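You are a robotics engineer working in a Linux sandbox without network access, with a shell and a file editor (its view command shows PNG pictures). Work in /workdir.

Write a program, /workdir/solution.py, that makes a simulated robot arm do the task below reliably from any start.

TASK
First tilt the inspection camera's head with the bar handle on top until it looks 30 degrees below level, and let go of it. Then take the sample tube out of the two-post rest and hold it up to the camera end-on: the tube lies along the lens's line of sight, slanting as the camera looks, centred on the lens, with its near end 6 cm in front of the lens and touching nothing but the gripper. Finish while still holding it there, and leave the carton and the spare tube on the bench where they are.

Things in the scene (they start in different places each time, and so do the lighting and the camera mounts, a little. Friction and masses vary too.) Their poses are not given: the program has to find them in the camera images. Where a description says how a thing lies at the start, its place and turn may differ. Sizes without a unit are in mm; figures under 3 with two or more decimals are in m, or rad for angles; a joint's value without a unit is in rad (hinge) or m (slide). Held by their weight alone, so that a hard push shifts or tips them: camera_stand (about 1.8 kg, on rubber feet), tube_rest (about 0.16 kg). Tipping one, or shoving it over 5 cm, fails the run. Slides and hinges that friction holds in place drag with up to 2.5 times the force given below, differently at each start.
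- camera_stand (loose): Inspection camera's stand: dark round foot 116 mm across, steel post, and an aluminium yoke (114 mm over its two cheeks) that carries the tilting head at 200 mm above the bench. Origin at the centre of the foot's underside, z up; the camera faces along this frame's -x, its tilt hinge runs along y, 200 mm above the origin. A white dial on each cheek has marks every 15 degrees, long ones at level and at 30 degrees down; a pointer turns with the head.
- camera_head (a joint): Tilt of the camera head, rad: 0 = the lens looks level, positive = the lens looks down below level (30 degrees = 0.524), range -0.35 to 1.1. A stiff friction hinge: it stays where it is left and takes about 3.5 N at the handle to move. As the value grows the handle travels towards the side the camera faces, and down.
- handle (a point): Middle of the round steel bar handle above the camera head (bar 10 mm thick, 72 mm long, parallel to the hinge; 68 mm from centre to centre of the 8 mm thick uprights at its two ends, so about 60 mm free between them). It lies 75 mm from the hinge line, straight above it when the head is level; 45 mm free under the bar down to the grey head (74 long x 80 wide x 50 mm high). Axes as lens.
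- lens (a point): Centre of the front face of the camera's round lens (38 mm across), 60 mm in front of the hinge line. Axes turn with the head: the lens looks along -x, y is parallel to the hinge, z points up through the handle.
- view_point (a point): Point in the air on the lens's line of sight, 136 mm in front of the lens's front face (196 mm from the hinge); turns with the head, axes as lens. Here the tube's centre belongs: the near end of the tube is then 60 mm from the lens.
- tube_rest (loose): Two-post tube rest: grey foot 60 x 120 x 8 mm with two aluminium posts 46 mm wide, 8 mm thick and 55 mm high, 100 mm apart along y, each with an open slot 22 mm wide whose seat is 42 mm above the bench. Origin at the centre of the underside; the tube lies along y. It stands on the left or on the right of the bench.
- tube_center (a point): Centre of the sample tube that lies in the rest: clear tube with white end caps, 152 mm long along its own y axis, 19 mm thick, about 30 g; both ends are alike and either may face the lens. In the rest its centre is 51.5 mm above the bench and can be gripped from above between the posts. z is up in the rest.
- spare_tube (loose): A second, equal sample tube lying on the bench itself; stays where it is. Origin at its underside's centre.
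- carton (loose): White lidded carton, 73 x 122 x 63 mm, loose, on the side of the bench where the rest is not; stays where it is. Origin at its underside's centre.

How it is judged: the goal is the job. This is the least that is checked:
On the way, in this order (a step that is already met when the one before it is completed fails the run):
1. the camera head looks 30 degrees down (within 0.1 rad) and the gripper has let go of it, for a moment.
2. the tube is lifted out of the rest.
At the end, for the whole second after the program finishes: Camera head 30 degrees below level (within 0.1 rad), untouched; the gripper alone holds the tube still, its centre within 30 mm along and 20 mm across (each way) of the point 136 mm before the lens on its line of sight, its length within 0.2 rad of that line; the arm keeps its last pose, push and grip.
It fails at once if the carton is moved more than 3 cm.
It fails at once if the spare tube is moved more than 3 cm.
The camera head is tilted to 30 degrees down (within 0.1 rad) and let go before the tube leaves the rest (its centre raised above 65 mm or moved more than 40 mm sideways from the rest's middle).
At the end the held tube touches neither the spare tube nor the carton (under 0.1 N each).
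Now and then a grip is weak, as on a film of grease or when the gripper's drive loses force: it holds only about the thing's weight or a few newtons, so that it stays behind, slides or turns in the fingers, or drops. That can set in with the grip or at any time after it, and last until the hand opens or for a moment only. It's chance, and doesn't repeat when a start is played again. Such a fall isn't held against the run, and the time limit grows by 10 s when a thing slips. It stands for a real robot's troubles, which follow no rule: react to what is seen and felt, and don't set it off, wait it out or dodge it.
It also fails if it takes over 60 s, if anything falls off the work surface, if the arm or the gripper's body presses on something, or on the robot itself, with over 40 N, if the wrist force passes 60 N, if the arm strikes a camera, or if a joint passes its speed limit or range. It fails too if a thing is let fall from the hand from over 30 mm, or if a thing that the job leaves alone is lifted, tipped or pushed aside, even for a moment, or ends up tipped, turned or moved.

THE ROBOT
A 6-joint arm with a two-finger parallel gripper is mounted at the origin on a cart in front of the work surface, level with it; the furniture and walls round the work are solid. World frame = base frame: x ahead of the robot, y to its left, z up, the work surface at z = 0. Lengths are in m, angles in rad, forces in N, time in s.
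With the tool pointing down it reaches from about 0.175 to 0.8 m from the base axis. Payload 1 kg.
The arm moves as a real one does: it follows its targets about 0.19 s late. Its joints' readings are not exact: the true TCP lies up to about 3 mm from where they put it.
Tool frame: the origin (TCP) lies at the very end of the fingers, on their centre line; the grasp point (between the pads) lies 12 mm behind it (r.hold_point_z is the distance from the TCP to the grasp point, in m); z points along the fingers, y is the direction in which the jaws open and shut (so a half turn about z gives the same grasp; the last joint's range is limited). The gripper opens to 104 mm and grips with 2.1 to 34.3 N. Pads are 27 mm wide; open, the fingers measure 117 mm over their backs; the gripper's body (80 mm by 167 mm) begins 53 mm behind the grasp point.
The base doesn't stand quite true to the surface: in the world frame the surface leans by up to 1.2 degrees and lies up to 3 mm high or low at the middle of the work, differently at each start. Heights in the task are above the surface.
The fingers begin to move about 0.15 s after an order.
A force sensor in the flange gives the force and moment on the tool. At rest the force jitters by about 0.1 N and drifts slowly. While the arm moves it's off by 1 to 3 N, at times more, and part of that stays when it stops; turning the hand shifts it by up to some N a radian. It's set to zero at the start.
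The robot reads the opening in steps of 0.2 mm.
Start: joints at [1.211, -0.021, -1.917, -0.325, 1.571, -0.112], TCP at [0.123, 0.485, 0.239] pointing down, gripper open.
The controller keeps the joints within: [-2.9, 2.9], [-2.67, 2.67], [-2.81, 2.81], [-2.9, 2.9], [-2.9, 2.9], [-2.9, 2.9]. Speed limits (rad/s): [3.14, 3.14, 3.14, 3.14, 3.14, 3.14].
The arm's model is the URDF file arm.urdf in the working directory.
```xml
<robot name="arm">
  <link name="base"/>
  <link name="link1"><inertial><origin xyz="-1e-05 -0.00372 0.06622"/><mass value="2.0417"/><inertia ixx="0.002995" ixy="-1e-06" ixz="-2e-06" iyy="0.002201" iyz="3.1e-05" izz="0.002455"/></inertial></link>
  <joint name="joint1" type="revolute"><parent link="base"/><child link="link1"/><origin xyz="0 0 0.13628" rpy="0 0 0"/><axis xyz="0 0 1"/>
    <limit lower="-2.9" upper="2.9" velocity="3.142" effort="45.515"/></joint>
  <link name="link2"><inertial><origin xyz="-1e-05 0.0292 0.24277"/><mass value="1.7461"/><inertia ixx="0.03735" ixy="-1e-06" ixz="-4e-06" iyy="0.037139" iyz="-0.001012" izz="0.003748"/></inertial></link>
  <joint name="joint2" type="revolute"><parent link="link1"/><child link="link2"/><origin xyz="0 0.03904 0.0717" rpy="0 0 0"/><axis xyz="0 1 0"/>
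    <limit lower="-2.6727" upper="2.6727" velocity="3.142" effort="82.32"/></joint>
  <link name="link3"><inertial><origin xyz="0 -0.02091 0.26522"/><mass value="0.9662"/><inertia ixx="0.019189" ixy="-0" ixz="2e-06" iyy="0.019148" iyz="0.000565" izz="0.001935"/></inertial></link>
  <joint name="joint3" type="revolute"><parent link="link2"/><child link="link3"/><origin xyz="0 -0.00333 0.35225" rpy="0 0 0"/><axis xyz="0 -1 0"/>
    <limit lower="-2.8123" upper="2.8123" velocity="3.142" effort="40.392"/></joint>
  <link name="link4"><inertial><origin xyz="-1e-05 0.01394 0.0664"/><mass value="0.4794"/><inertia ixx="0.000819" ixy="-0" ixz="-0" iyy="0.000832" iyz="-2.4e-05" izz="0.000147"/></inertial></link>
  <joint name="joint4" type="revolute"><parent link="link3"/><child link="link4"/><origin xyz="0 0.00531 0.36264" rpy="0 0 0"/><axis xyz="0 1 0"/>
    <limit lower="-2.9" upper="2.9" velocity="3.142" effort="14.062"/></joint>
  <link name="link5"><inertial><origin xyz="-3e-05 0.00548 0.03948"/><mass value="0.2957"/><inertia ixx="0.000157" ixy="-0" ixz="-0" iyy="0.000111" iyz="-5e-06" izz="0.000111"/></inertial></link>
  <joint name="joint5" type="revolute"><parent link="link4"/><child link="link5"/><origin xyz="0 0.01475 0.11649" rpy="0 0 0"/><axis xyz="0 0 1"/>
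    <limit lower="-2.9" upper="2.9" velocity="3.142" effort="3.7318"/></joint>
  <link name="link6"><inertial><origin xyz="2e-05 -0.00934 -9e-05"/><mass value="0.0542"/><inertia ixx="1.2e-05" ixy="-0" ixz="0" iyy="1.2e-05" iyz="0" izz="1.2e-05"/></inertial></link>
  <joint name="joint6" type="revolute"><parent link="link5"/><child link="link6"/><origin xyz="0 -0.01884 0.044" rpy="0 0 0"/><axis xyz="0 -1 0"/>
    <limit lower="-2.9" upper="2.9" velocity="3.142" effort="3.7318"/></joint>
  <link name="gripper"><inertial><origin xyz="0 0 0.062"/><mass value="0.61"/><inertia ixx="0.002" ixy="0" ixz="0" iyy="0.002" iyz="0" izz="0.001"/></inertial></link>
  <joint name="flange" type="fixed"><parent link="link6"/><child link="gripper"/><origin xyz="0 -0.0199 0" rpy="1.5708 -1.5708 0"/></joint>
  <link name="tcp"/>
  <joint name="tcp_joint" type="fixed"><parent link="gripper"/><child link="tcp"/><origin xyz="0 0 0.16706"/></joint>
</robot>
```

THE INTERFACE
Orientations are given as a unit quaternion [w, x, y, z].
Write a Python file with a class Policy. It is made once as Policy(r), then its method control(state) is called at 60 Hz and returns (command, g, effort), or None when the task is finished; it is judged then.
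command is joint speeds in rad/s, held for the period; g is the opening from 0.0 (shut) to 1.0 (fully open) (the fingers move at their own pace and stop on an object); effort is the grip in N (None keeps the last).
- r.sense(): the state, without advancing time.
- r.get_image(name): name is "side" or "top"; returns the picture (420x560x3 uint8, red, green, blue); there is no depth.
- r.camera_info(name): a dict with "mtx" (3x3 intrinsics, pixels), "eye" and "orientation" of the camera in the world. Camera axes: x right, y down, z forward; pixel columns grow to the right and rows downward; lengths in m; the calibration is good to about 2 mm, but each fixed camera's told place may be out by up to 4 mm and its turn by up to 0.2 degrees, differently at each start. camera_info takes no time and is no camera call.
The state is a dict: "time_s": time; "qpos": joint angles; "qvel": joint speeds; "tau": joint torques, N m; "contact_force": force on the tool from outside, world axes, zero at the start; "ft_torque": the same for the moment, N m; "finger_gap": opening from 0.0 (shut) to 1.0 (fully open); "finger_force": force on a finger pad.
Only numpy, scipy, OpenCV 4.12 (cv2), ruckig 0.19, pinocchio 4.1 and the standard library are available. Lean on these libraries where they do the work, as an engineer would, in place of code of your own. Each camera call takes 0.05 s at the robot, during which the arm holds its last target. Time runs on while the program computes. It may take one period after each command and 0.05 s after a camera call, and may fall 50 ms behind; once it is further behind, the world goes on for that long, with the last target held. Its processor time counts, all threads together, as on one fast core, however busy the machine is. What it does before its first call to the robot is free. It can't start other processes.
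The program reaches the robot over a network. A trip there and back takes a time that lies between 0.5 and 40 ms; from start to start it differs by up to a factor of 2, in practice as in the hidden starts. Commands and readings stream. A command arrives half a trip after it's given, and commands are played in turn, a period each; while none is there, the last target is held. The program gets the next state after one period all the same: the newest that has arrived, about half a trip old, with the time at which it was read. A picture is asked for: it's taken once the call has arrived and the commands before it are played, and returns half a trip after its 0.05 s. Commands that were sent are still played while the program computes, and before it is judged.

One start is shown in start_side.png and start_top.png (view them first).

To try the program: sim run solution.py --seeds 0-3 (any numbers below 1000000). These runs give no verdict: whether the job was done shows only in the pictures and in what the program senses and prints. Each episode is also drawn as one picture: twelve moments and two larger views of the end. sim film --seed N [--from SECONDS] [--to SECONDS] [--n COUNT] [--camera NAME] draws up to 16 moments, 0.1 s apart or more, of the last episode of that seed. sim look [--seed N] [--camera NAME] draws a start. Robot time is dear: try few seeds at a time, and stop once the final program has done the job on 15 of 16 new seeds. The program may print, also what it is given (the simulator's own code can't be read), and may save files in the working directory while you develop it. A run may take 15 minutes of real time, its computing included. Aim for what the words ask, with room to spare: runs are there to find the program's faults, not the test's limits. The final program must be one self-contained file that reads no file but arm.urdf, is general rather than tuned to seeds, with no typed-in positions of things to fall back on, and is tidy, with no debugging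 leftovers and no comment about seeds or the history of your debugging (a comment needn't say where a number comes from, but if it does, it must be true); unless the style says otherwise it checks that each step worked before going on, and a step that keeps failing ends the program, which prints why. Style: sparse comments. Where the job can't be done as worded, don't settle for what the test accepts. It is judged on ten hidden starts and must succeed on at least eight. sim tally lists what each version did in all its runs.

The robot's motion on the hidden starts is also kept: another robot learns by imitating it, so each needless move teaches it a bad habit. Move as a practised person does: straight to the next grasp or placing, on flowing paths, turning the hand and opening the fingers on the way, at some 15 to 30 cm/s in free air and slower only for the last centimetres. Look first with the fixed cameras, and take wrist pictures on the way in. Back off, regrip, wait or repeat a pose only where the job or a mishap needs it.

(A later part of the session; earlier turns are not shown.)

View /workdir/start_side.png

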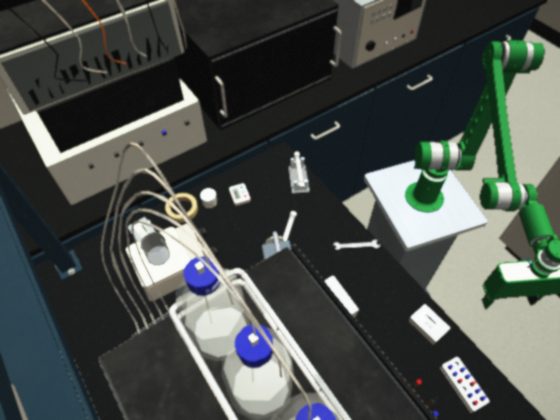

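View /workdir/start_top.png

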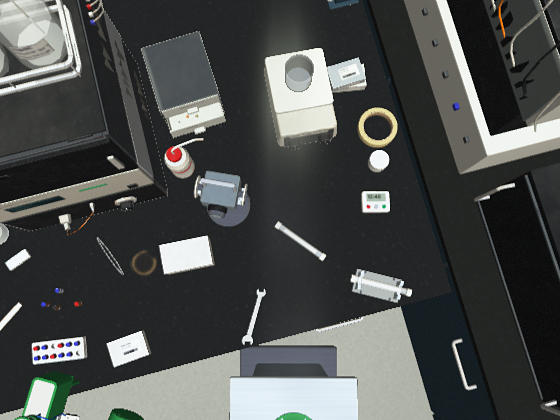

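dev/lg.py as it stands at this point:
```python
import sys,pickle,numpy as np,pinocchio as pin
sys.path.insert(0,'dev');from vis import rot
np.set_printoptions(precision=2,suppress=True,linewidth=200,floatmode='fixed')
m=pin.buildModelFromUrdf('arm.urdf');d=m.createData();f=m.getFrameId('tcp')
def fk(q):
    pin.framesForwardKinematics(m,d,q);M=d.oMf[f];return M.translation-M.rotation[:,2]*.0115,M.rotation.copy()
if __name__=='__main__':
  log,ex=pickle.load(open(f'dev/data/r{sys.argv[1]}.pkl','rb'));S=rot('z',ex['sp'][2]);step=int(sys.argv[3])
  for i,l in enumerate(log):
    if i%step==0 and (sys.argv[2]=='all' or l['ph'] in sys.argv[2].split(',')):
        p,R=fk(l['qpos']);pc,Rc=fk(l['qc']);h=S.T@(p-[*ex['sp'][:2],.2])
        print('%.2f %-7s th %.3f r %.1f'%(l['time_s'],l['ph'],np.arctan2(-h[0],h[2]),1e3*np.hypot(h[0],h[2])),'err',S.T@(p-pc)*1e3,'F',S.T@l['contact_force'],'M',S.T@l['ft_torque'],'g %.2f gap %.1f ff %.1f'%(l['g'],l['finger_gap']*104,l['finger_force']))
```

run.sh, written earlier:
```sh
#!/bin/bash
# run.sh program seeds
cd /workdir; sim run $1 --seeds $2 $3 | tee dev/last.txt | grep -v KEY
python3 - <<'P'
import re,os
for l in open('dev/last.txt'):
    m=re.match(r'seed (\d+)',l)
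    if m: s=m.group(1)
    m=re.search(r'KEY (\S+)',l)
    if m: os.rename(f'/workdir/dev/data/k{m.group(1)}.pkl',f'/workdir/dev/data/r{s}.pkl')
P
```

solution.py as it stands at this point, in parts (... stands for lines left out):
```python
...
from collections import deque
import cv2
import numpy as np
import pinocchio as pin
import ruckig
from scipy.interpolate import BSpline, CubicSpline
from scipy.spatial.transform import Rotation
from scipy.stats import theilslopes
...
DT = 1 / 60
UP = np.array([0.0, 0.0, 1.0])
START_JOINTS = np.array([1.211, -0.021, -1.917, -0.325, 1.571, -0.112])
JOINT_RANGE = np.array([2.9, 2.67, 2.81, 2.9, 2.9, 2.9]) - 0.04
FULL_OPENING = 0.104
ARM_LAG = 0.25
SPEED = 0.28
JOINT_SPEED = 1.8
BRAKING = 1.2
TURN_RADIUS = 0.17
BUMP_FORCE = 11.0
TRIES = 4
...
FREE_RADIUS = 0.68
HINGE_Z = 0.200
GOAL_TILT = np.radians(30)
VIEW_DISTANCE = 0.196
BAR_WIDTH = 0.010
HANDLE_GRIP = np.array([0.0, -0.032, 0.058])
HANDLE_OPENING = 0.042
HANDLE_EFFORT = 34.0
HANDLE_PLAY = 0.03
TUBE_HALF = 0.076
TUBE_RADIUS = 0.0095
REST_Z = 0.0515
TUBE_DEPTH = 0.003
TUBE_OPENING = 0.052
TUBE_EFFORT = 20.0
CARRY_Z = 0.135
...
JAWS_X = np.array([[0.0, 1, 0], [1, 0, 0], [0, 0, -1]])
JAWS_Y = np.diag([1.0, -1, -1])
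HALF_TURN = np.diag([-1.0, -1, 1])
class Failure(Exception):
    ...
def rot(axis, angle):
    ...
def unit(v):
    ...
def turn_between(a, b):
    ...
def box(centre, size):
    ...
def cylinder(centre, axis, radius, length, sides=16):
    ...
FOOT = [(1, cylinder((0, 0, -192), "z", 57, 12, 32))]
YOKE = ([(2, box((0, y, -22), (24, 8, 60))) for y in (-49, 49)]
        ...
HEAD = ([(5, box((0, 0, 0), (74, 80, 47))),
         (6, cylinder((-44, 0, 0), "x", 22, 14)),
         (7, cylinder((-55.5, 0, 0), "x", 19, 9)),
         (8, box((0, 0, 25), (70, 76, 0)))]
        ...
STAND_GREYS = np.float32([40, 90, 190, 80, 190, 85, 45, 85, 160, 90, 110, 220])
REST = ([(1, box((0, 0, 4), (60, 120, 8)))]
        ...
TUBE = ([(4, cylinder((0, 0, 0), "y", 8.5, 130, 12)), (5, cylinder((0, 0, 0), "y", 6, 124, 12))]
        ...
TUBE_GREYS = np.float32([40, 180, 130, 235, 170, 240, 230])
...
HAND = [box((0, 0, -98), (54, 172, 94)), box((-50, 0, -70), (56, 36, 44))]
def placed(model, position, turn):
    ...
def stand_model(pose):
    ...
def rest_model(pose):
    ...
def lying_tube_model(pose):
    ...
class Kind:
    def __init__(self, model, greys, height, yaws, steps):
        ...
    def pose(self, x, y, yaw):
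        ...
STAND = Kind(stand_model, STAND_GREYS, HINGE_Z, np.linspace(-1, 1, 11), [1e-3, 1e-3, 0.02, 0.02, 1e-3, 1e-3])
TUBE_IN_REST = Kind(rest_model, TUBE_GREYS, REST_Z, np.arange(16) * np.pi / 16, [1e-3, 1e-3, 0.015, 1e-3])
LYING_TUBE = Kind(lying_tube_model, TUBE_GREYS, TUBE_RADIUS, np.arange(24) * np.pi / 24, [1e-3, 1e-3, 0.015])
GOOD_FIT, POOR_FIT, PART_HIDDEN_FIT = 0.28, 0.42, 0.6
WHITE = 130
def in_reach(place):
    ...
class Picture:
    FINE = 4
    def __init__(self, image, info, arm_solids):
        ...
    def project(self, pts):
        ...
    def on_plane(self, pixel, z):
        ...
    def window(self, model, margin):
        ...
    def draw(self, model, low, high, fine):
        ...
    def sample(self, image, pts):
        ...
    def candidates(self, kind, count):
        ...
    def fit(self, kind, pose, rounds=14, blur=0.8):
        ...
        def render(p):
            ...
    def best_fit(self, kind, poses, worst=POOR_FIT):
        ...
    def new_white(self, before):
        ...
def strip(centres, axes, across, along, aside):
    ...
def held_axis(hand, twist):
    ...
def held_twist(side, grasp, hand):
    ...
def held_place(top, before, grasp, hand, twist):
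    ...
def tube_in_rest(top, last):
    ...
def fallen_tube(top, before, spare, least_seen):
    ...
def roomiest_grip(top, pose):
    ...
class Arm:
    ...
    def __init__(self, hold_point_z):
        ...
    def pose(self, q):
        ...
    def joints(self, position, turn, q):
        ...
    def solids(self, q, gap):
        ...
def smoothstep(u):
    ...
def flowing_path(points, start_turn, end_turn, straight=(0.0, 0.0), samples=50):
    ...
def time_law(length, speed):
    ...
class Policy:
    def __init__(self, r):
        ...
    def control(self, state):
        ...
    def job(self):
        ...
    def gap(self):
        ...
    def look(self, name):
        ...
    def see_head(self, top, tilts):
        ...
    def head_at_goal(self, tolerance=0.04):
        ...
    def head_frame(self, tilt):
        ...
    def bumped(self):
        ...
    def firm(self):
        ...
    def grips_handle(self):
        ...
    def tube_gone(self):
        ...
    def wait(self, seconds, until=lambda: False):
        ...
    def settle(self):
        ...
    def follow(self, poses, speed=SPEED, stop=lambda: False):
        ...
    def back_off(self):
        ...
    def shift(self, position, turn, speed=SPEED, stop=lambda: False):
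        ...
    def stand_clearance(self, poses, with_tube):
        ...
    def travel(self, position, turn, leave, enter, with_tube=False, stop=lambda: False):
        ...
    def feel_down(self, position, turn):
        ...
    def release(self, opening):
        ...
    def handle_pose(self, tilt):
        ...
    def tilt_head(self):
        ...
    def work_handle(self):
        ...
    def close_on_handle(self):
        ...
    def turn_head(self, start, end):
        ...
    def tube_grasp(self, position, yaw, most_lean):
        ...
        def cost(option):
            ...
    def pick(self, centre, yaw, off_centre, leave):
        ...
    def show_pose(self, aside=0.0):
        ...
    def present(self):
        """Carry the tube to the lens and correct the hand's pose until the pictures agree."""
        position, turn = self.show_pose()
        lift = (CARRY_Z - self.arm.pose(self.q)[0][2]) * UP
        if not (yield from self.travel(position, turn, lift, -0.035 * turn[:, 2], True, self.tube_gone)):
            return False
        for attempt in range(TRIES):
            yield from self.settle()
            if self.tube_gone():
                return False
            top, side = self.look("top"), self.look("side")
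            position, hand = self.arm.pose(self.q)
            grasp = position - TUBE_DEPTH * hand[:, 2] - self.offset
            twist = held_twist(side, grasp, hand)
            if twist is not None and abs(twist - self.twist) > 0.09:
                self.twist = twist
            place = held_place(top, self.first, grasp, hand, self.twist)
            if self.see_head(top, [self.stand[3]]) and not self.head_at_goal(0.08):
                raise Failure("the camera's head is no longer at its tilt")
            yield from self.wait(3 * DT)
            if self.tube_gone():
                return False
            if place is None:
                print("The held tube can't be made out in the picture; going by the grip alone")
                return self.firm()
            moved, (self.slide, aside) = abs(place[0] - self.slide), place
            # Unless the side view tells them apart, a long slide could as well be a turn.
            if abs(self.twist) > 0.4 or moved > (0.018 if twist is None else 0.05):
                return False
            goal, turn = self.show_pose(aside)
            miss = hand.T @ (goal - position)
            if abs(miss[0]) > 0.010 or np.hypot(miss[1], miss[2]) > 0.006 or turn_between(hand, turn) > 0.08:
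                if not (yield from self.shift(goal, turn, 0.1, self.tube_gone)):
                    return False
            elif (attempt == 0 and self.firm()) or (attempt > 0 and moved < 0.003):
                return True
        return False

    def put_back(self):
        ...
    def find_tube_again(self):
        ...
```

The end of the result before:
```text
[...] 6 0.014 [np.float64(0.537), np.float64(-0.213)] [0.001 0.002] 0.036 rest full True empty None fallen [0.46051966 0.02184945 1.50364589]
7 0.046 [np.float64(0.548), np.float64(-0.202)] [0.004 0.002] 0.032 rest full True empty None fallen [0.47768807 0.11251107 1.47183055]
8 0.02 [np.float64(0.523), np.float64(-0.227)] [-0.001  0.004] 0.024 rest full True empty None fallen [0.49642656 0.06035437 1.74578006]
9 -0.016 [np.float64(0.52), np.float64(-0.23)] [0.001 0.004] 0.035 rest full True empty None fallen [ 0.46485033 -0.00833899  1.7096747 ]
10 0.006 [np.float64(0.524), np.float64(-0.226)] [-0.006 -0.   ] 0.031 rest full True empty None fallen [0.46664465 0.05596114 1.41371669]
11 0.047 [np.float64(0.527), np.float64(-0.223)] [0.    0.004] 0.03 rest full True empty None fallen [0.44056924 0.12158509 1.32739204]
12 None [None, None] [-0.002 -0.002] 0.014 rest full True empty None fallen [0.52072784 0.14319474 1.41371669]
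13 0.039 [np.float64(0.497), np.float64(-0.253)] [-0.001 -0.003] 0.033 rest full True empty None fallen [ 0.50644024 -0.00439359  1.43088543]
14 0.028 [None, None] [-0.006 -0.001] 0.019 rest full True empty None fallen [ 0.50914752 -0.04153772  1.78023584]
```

```bash
cd /workdir; sed -i 's/abs(twist - self.twist) > 0.09/abs(twist - self.twist) > 0.1/' solution.py
cat > dev/inj.py <<'E'

_Q = Policy
class Policy(_Q):
    t0 = None; over = False; n = 0
    def inject(s, out):
        v, g, e = out; t = s.state['time_s']
        if MODE == 'handle':
            if s.ph == 'turn_head' and s.t0 is None: s.t0 = t
            if s.t0 is not None and t > s.t0 + WHEN and not s.over:
                e = 2.1
                if g > 0.2: s.over = True
        else:
            if s.ph == 'present' and s.t0 is None: s.t0 = t
            if s.t0 is not None and t > s.t0 + WHEN and s.n < TICKS:
                s.n += 1; g = (s.gap + 0.004) / .104 if s.n == 1 else s.gg; s.gg = g
        return v, g, e
E
cat > dev/mk.sh <<'E'
#!/bin/bash
cd /workdir; (cat solution.py dev/wrap.py; echo "MODE,WHEN,TICKS='$1',$2,$3"; cat dev/inj.py) > dev/pi.py; dev/run.sh dev/pi.py $4 | grep -v -e ' fit \[' -e '^. run'
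E
chmod +x dev/mk.sh; dev/mk.sh handle 0.3 0 15,5; dev/mk.sh tube 0.0 40 1,3; dev/mk.sh tube 1.2 12 2,4;  dev/mk.sh tube 2.2 12 6,8
```

```text
seed 15: ran (18.05 s, 0.72 s of it while the program computed)
  peaks (forces smoothed over 0.04 s; joint_speed as a share of its limit): {'wrist_N': 7.64, 'joint_speed': 0.48}
  printed:
      3.14-3.86 close_on_handle -> True gap 8.4 ff 34.2
      3.86-4.81 turn_head -> False gap 12.0 ff 2.1
      8.76-9.47 close_on_handle -> True gap 8.4 ff 34.2
      9.47-10.89 turn_head -> True gap 8.4 ff 34.1
      11.22-13.87 pick -> True gap 18.7 ff 19.3
        held_twist None 0.016s
        held_place (np.float64(-0.0034624574590040374), np.float64(-0.0030765109879148074)) 0.028s
      13.87-16.71 present -> True gap 18.7 ff 20.0
    Done: the tube is held before the lens
        offset [-0.8221  0.2365  0.    ] q [ 0.44  0.37 -2.33 -1.53  1.24  0.66] t 16.71
seed 5: ran (19.57 s, 0.37 s of it while the program computed)
  peaks (forces smoothed over 0.04 s; joint_speed as a share of its limit): {'wrist_N': 6.64, 'joint_speed': 0.38}
  printed:
      3.68-4.40 close_on_handle -> True gap 8.4 ff 34.3
      4.40-5.33 turn_head -> False gap 11.0 ff 2.1
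    The grip on the handle gave way; gripping again
      6.77-7.47 close_on_handle -> True gap 9.3 ff 24.5
      7.47-9.25 turn_head -> True gap 8.4 ff 34.2
      9.66-12.41 pick -> True gap 18.7 ff 19.1
      12.41-13.28 present -> False gap 0.4 ff 0.0
    Looking for the tube again
        tube_in_rest [ 0.5468  0.1981  2.7176 -0.0028] 0.023s
      13.28-13.76 find_tube_again -> (array([0.5468, 0.1981, 0.0515]), np.float64(2.7176267704496633), 0.0) gap 50.9 ff 0.0
      13.76-15.57 pick -> True gap 18.7 ff 19.1
        held_twist 0.048170250252309005 0.026s
        held_place (np.float64(0.0018016781435960553), np.float64(-0.0009100930300770772)) 0.020s
      15.57-18.23 present -> True gap 18.7 ff 20.0
    Done: the tube is held before the lens
        offset [ 4.8602 -0.7798  0.    ] q [-0.02  0.38 -2.45 -1.76  1.5   0.13] t 18.23
seed 5 drawn, picture: /workdir/pics/film_48_5.png
seed 15 drawn, picture: /workdir/pics/film_48_15.png
seed 1: ran (16.95 s, 0.33 s of it while the program computed)
  peaks (forces smoothed over 0.04 s; joint_speed as a share of its limit): {'wrist_N': 3.58, 'joint_speed': 0.5}
  printed:
      3.49-4.19 close_on_handle -> True gap 8.4 ff 34.2
      4.19-5.88 turn_head -> True gap 8.4 ff 34.0
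      6.22-9.09 pick -> True gap 18.7 ff 19.2
      9.09-10.26 present -> False gap 0.4 ff 0.0
    Looking for the tube again
        tube_in_rest [ 0.4727 -0.2176 -0.0585 -0.0011] 0.032s
      10.26-10.72 find_tube_again -> (array([ 0.4727, -0.2176,  0.0515]), np.float64(-0.05854302325199065), 0.0) gap 50.9 ff 0.0
      10.72-12.82 pick -> True gap 18.7 ff 19.3
        held_twist -0.010822532267751234 0.027s
        held_place (np.float64(-0.00553001552488488), np.float64(-0.005246711842604374)) 0.032s
      12.82-15.62 present -> True gap 18.7 ff 20.0
    Done: the tube is held before the lens
        offset [0.1375 0.0374 0.    ] q [-0.11  0.39 -2.47 -1.79  1.76 -0.33] t 15.62
seed 3: ran (19.59 s, 0.38 s of it while the program computed)
  peaks (forces smoothed over 0.04 s; joint_speed as a share of its limit): {'wrist_N': 7.14, 'joint_speed': 0.37}
  printed:
      3.84-4.56 close_on_handle -> True gap 8.2 ff 33.6
      4.56-6.33 turn_head -> True gap 8.2 ff 34.0
      6.71-10.07 pick -> True gap 18.9 ff 20.5
      10.07-11.26 present -> False gap 0.4 ff 0.0
    Looking for the tube again
        tube_in_rest [0.4454 0.3354 0.0201 0.0061] 0.006s
      11.26-11.74 find_tube_again -> (array([0.4454, 0.3354, 0.0515]), np.float64(0.02012617293002315), 0.0) gap 50.9 ff 0.0
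      11.74-13.85 pick -> True gap 18.9 ff 20.5
        held_twist 0.013128983176322356 0.038s
        held_place (np.float64(0.0044166527816222705), np.float64(0.0057770467073307965)) 0.028s
        held_twist 0.011800864167449266 0.048s
        held_place (np.float64(0.005123981595150458), np.float64(0.005987918919791916)) 0.028s
      13.85-18.25 present -> True gap 18.9 ff 19.9
    Done: the tube is held before the lens
        offset [0. 0. 0.] q [-0.29  0.4  -2.44 -1.77  1.74 -0.29] t 18.25
seed 1 drawn, picture: /workdir/pics/film_50_1.png
seed 3 drawn, picture: /workdir/pics/film_50_3.png
seed 2: ran (38.43 s, 1.48 s of it while the program computed)
  peaks (forces smoothed over 0.04 s; joint_speed as a share of its limit): {'wrist_N': 40.43, 'joint_speed': 0.56}
  printed:
      3.46-4.17 close_on_handle -> True gap 8.4 ff 34.2
      4.17-5.71 turn_head -> True gap 8.4 ff 34.0
      6.04-8.64 pick -> True gap 18.9 ff 19.3
      8.64-10.56 present -> False gap 0.4 ff 0.0
    Looking for the tube again
        tube_in_rest None 0.158s
        fallen_tube None 0.118s
        tube_in_rest None 0.085s
        fallen_tube [ 0.453  -0.0014  2.3125] 0.164s
        roomiest_grip -0.045 0.000s
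      10.56-13.65 find_tube_again -> (array([ 0.453 , -0.0014,  0.0095]), np.float64(2.312546725278777), np.float64(-0.045)) gap 52.0 ff 0.0
    The hand bumped into something and backs off
      17.43-18.43 back_off -> None gap 40.0 ff 0.0
      16.22-18.43 feel_down -> None gap 40.0 ff 0.0
      13.65-18.88 pick -> True gap 18.7 ff 20.0
        held_twist 0.840632805929297 0.020s
        held_place (np.float64(0.02728136310070148), np.float64(0.004005642088257358)) 0.032s
      18.88-21.23 present -> False gap 18.7 ff 20.0
    The tube has shifted in the fingers; putting it down to grip it anew
    The hand bumped into something and backs off
      22.78-24.10 back_off -> None gap 18.7 ff 20.0
      21.23-24.10 put_back -> None gap 18.7 ff 20.0
    Looking for the tube again
        tube_in_rest None 0.147s
        fallen_tube None 0.116s
        tube_in_rest None 0.160s
        fallen_tube [0.4617 0.0325 1.3614] 0.268s
        roomiest_grip -0.019999999999999997 0.004s
      24.10-27.10 find_tube_again -> (array([0.4617, 0.0325, 0.0095]), np.float64(1.3613568165555772), np.float64(-0.019999999999999997)) gap 52.0 ff 0.0
    The hand bumped into something and backs off
      31.03-32.03 back_off -> None gap 40.0 ff 0.0
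      29.77-32.03 feel_down -> None gap 40.0 ff 0.0
      27.10-32.48 pick -> True gap 19.4 ff 19.8
        held_twist -0.176521433677369 0.060s
        held_place (np.float64(-0.0229818250634787), np.float64(-0.002430691683337828)) 0.028s
        held_twist -0.16453476730589078 0.051s
        held_place (np.float64(-0.018949254732725452), np.float64(-0.002047130750248181)) 0.028s
        held_twist -0.22338269579390976 0.048s
        held_place (np.float64(-0.018921715138179813), np.float64(-0.0022468180256818918)) 0.032s
      32.48-37.08 present -> True gap 18.9 ff 14.8
    Done: the tube is held before the lens
        offset [-3.5498  0.8937  0.    ] q [ 0.19  0.55 -2.42 -2.07  1.24  0.39] t 37.08
seed 4: ran (26.27 s, 1.0 s of it while the program computed)
  peaks (forces smoothed over 0.04 s; joint_speed as a share of its limit): {'wrist_N': 40.07, 'joint_speed': 0.52}
  printed:
      3.64-4.36 close_on_handle -> True gap 8.4 ff 34.2
      4.36-5.91 turn_head -> True gap 8.2 ff 34.0
      6.34-9.93 pick -> True gap 18.7 ff 19.1
      9.93-11.78 present -> False gap 0.4 ff 0.0
    Looking for the tube again
        tube_in_rest None 0.175s
        fallen_tube None 0.080s
        tube_in_rest None 0.174s
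        fallen_tube [0.467  0.0708 1.8662] 0.128s
        roomiest_grip -0.024999999999999998 0.000s
      11.78-14.88 find_tube_again -> (array([0.467 , 0.0708, 0.0095]), np.float64(1.8662322935782143), np.float64(-0.024999999999999998)) gap 52.0 ff 0.0
    The hand bumped into something and backs off
      18.26-19.26 back_off -> None gap 40.0 ff 0.0
      17.29-19.26 feel_down -> None gap 40.0 ff 0.0
      14.88-19.71 pick -> True gap 19.4 ff 20.0
        held_twist -0.19085345862851705 0.027s
        held_place (np.float64(-0.030492270627104325), np.float64(-0.002180941734489061)) 0.028s
        held_twist -0.1935455084479716 0.031s
        held_place (np.float64(-0.027989404055667817), np.float64(-0.0022809267275707133)) 0.040s
        held_twist -0.1786150644938006 0.041s
        held_place (np.float64(-0.0287655852360523), np.float64(-0.003246760312252409)) 0.032s
      19.71-24.93 present -> True gap 19.4 ff 19.9
    Done: the tube is held before the lens
        offset [ 1.8876 -0.4907  0.    ] q [-0.08  0.39 -2.5  -1.97  1.46  0.14] t 24.93
seed 2 drawn, picture: /workdir/pics/film_52_2.png
seed 4 drawn, picture: /workdir/pics/film_52_4.png
seed 6: ran (33.5 s, 1.19 s of it while the program computed)
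  peaks (forces smoothed over 0.04 s; joint_speed as a share of its limit): {'wrist_N': 37.56, 'joint_speed': 0.53}
  printed:
      3.52-4.24 close_on_handle -> True gap 8.2 ff 34.0
      4.24-5.59 turn_head -> True gap 8.2 ff 34.0
      5.90-9.62 pick -> True gap 18.7 ff 20.0
        held_twist -0.2151682055084216 0.039s
        held_place None 0.032s
      9.62-12.52 present -> False gap 0.4 ff 0.0
    Looking for the tube again
        tube_in_rest None 0.119s
        fallen_tube None 0.128s
        tube_in_rest None 0.120s
        fallen_tube [ 0.4655 -0.0222  1.2494] 0.152s
        roomiest_grip 0.0 0.000s
      12.52-15.56 find_tube_again -> (array([ 0.4655, -0.0222,  0.0095]), np.float64(1.2493849565669302), np.float64(0.0)) gap 52.0 ff 0.0
    The hand bumped into something and backs off
      19.29-20.29 back_off -> None gap 40.0 ff 0.0
      18.31-20.48 feel_down -> None gap 40.0 ff 0.0
      15.56-20.93 pick -> True gap 18.7 ff 20.0
      20.93-21.59 present -> False gap 0.4 ff 0.0
    Looking for the tube again
        tube_in_rest None 0.103s
        fallen_tube None 0.036s
        tube_in_rest None 0.127s
        fallen_tube [ 0.4647 -0.0238  1.2516] 0.144s
        roomiest_grip 0.0 0.000s
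      21.59-24.68 find_tube_again -> (array([ 0.4647, -0.0238,  0.0095]), np.float64(1.251599301654708), np.float64(0.0)) gap 52.0 ff 0.0
    The hand bumped into something and backs off
      28.27-29.27 back_off -> None gap 40.0 ff 0.0
      27.28-29.45 feel_down -> None gap 40.0 ff 0.0
      24.68-29.90 pick -> True gap 18.7 ff 20.0
        held_twist 0.012537863809227417 0.052s
        held_place (np.float64(0.005133589198407029), np.float64(0.0027684262088864386)) 0.032s
      29.90-32.13 present -> True gap 18.7 ff 20.0
    Done: the tube is held before the lens
        offset [-1.0764  0.0749  0.    ] q [-0.08  0.38 -2.53 -1.88  1.57 -0.01] t 32.13
seed 8: ran (24.25 s, 0.8 s of it while the program computed)
  peaks (forces smoothed over 0.04 s; joint_speed as a share of its limit): {'wrist_N': 34.92, 'joint_speed': 0.41}
  printed:
      3.49-4.21 close_on_handle -> True gap 8.2 ff 34.1
      4.21-5.59 turn_head -> True gap 8.2 ff 34.0
      5.92-8.90 pick -> True gap 18.7 ff 20.0
        held_twist 0.025897140954010207 0.028s
        held_place (np.float64(-0.002316615781064948), np.float64(0.006879105133982876)) 0.036s
      8.90-11.86 present -> False gap 6.5 ff 0.0
    Looking for the tube again
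        tube_in_rest None 0.166s
        fallen_tube None 0.120s
        tube_in_rest None 0.131s
        fallen_tube [0.4992 0.0523 1.6218] 0.144s
        roomiest_grip -0.024999999999999998 0.000s
      11.86-15.04 find_tube_again -> (array([0.4992, 0.0523, 0.0095]), np.float64(1.6217717211758456), np.float64(-0.024999999999999998)) gap 52.0 ff 0.0
    The hand bumped into something and backs off
      18.92-19.92 back_off -> None gap 40.0 ff 0.0
      17.75-19.92 feel_down -> None gap 40.0 ff 0.0
      15.04-20.37 pick -> True gap 18.7 ff 19.9
        held_twist 0.02116992343200426 0.027s
        held_place (np.float64(-0.0215956392222029), np.float64(0.0058734711807179995)) 0.032s
      20.37-22.92 present -> True gap 18.7 ff 19.9
    Done: the tube is held before the lens
        offset [0. 0. 0.] q [-0.03  0.38 -2.37 -1.71  1.67 -0.17] t 22.92
seed 6 drawn, picture: /workdir/pics/film_54_6.png
seed 8 drawn, picture: /workdir/pics/film_54_8.png
```

```bash
cd /workdir; cat > dev/e3.py <<'E'
import sys,pickle;sys.path.insert(0,'.')
from solution import *
rows=[]
for s in sys.argv[1:]:
    log,ex=pickle.load(open(f'dev/data/r{s}.pkl','rb'));pics=[p for p in ex['pics'] if p[0]=='top' and p[1] in('find_tube_again','present')]
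    pics=[ex['pics'][0]]+pics[:3]+pics[-1:];row=[]
    for p in pics:
        P=Picture(p[2],p[3],[]);u,v=P.project(np.array([.47,.03,0.])).astype(int)
        row.append(cv2.resize(p[2][v-60:v+60,u-60:u+60,::-1],None,fx=3,fy=3,interpolation=cv2.INTER_CUBIC))
    rows.append(np.hstack(row+[row[0]*0]*(5-len(row))))
cv2.imwrite('pics/z.png',np.vstack(rows))
E
python3 dev/e3.py 2 4 6 8; python3 dev/lg.py 5 present 4 | head -14;  python3 dev/lg.py 8 feel_down,back_off 4 | cut -c1-130
```

View /workdir/pics/z.png

```text
12.43 present th 2.453 r 195.9 err [0.15 0.33 0.19] F [1.24 0.27 0.13] M [-0.00 -0.06  0.01] g 0.00 gap 18.7 ff 20.0
12.49 present th 2.453 r 195.9 err [ 0.14  0.38 -0.31] F [0.69 0.18 0.71] M [ 0.01 -0.03  0.00] g 0.00 gap 18.7 ff 20.0
12.56 present th 2.453 r 195.9 err [ 0.16  0.36 -2.13] F [0.69 0.22 0.34] M [ 0.02 -0.03 -0.00] g 0.00 gap 18.7 ff 20.0
12.62 present th 2.454 r 195.9 err [ 0.16  0.35 -6.15] F [0.80 0.06 0.81] M [-0.00 -0.01 -0.00] g 0.00 gap 18.9 ff 11.2
12.69 present th 2.453 r 196.2 err [ -0.07   0.19 -13.00] F [0.97 0.17 0.13] M [-0.00 -0.08  0.02] g 0.00 gap 18.9 ff 1.4
12.76 present th 2.448 r 196.0 err [ -0.64  -0.03 -21.55] F [ 1.45  0.48 -0.28] M [ 0.01 -0.06 -0.01] g 0.00 gap 18.9 ff 1.1
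12.82 present th 2.436 r 193.9 err [ -1.09   0.01 -30.39] F [ 1.11  0.19 -0.83] M [-0.00 -0.05  0.00] g 0.00 gap 18.9 ff 1.0
12.89 present th 2.415 r 189.8 err [ -1.08   0.85 -39.06] F [ 0.95 -0.29 -1.38] M [ 0.01 -0.05  0.02] g 0.00 gap 18.9 ff 1.0
12.96 present th 2.385 r 183.3 err [  0.18   4.03 -44.77] F [ 0.95 -1.20 -1.34] M [ 0.02 -0.08  0.01] g 0.00 gap 18.9 ff 1.0
13.03 present th 2.343 r 175.3 err [  2.69  11.29 -44.89] F [-0.63  0.30 -0.76] M [ 0.02 -0.10  0.00] g 0.00 gap 13.1 ff 0.0
13.09 present th 2.288 r 166.2 err [  5.56  18.48 -36.65] F [ 0.71  1.60 -0.67] M [ 0.02 -0.07  0.00] g 0.00 gap 3.2 ff 0.0
13.16 present th 2.222 r 157.3 err [  7.48  21.17 -24.65] F [ 0.31  1.88 -1.48] M [ 0.05 -0.09 -0.01] g 0.00 gap 0.8 ff 0.0
13.22 present th 2.162 r 152.5 err [  6.76  18.48 -15.00] F [ 0.19  0.98 -1.28] M [ 0.00 -0.05  0.00] g 0.00 gap 0.4 ff 0.0
15.58 present th 2.472 r 193.0 err [0.20 0.26 0.20] F [ 0.94  0.01 -0.01] M [-0.00 -0.08  0.01] g 0.00 gap 18.7 ff 20.0
17.77 feel_down th 2.491 r 212.4 err [ 0.41 -2.39  7.47] F [-0.88 10.21 -0.13] M [-0.01 -0.01 -0.10] g 0.38 gap 40.0 ff 0.0
17.83 feel_down th 2.500 r 214.6 err [ 0.74 -2.04  4.49] F [-1.07  9.52 -0.35] M [-0.02 -0.00 -0.09] g 0.38 gap 40.0 ff 0.0
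17.90 feel_down th 2.506 r 215.8 err [ 0.92 -1.81  2.84] F [-1.88  9.24  0.30] M [-0.02 -0.00 -0.10] g 0.38 gap 40.0 ff 0.0
17.97 feel_down th 2.508 r 216.6 err [ 0.95 -1.47  1.89] F [-1.15  8.81  0.34] M [-0.01 -0.01 -0.10] g 0.38 gap 40.0 ff 0.0
18.03 feel_down th 2.510 r 217.2 err [ 0.84 -1.08  1.32] F [-1.16  9.22  0.09] M [-0.01 -0.00 -0.10] g 0.38 gap 40.0 ff 0.0
18.10 feel_down th 2.510 r 217.6 err [ 0.70 -0.73  1.59] F [-1.18  9.11  0.14] M [-0.01 -0.01 -0.10] g 0.38 gap 40.0 ff 0.0
18.17 feel_down th 2.511 r 217.9 err [ 0.61 -0.45  2.59] F [-1.13  9.23  0.58] M [ 0.01  0.00 -0.11] g 0.38 gap 40.0 ff 0.0
18.23 feel_down th 2.512 r 218.2 err [ 0.56 -0.25  3.50] F [-1.22  8.70  0.22] M [-0.01  0.00 -0.11] g 0.38 gap 40.0 ff 0.0
18.30 feel_down th 2.514 r 218.9 err [ 0.48 -0.11  4.04] F [-0.98  8.96  0.55] M [-0.02 -0.01 -0.10] g 0.38 gap 40.0 ff 0.0
18.37 feel_down th 2.516 r 219.8 err [ 0.40 -0.03  4.33] F [-1.15  9.04  0.77] M [-0.02 -0.01 -0.10] g 0.38 gap 40.0 ff 0.0
18.43 feel_down th 2.519 r 220.9 err [0.33 0.04 4.44] F [-1.02  8.52 -0.21] M [-0.01 -0.01 -0.10] g 0.38 gap 40.0 ff 0.0
18.50 feel_down th 2.522 r 221.9 err [0.27 0.07 4.48] F [-1.27  9.29  0.53] M [-0.02 -0.01 -0.11] g 0.38 gap 40.0 ff 0.0
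18.57 feel_down th 2.526 r 223.0 err [0.25 0.08 4.51] F [-1.06  9.06  0.44] M [ 0.00  0.00 -0.10] g 0.38 gap 40.0 ff 0.0
18.63 feel_down th 2.529 r 224.1 err [0.23 0.08 4.51] F [-0.95  9.05  0.13] M [-0.01 -0.00 -0.10] g 0.38 gap 40.0 ff 0.0
18.70 feel_down th 2.532 r 225.2 err [0.23 0.08 4.52] F [-0.96  9.13  0.16] M [-0.01  0.01 -0.11] g 0.38 gap 40.0 ff 0.0
18.77 feel_down th 2.536 r 226.3 err [0.22 0.09 4.51] F [-1.34  8.92  0.21] M [-0.02  0.00 -0.11] g 0.38 gap 40.0 ff 0.0
18.83 feel_down th 2.539 r 227.4 err [0.22 0.09 4.52] F [-1.10  9.32  0.09] M [ 0.01 -0.00 -0.10] g 0.38 gap 40.0 ff 0.0
18.90 feel_down th 2.542 r 228.1 err [0.30 0.08 4.46] F [-10.05  10.74  12.24] M [ 0.29  1.67 -0.10] g 0.38 gap 40.0 ff 6.0
18.97 back_off th 2.543 r 228.0 err [0.61 0.14 3.91] F [-16.67   9.12  21.02] M [0.39 2.90 0.17] g 0.38 gap 40.0 ff 10.2
19.03 back_off th 2.543 r 228.0 err [0.62 0.14 2.50] F [-22.78  10.00  28.49] M [0.65 4.01 0.19] g 0.38 gap 40.0 ff 13.9
19.10 back_off th 2.543 r 228.0 err [0.62 0.13 1.17] F [-23.16  10.46  28.65] M [0.66 4.04 0.23] g 0.38 gap 40.0 ff 14.0
19.17 back_off th 2.543 r 228.0 err [ 0.62  0.15 -0.14] F [-21.83   9.77  27.02] M [0.59 3.84 0.21] g 0.38 gap 40.0 ff 13.2
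19.23 back_off th 2.543 r 228.0 err [ 0.58  0.14 -1.41] F [-15.45  10.09  19.48] M [0.43 2.69 0.17] g 0.38 gap 40.0 ff 9.6
19.30 back_off th 2.542 r 227.9 err [ 0.50  0.13 -2.66] F [-7.82  9.16 11.71] M [0.24 1.23 0.08] g 0.38 gap 40.0 ff 5.5
19.37 back_off th 2.542 r 227.9 err [ 0.38  0.12 -3.92] F [-1.56  9.33  4.14] M [ 0.01  0.05 -0.06] g 0.38 gap 40.0 ff 1.8
19.43 back_off th 2.540 r 228.2 err [-0.13  0.16 -5.21] F [-0.83  8.92  1.76] M [-0.04 -0.16 -0.11] g 0.38 gap 40.0 ff 0.5
19.50 back_off th 2.536 r 228.4 err [-0.84  0.40 -6.27] F [-1.39  9.34 -0.20] M [-0.01 -0.00 -0.11] g 0.38 gap 40.0 ff 0.0
19.57 back_off th 2.533 r 227.2 err [-0.76  0.57 -6.26] F [-1.46  9.15 -0.95] M [-0.01 -0.02 -0.11] g 0.38 gap 40.0 ff 0.0
19.63 back_off th 2.530 r 225.9 err [-0.70  0.64 -6.06] F [-1.84  9.58  0.40] M [-0.01 -0.02 -0.11] g 0.38 gap 40.0 ff 0.0
19.70 back_off th 2.526 r 224.6 err [-0.62  0.63 -4.80] F [-1.38 10.23  0.07] M [-0.01  0.00 -0.11] g 0.38 gap 40.0 ff 0.0
19.77 back_off th 2.522 r 223.3 err [-0.55  0.61 -3.26] F [-1.67  9.07 -0.17] M [-0.02 -0.01 -0.10] g 0.38 gap 40.0 ff 0.0
19.83 back_off th 2.519 r 222.2 err [-0.41  0.59 -2.03] F [-1.80  9.42 -0.08] M [-0.04 -0.01 -0.11] g 0.38 gap 40.0 ff 0.0
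19.90 back_off th 2.518 r 221.4 err [-0.24  0.55 -1.20] F [-1.63  9.37 -0.22] M [-0.02 -0.02 -0.09] g 0.38 gap 40.0 ff 0.0
```

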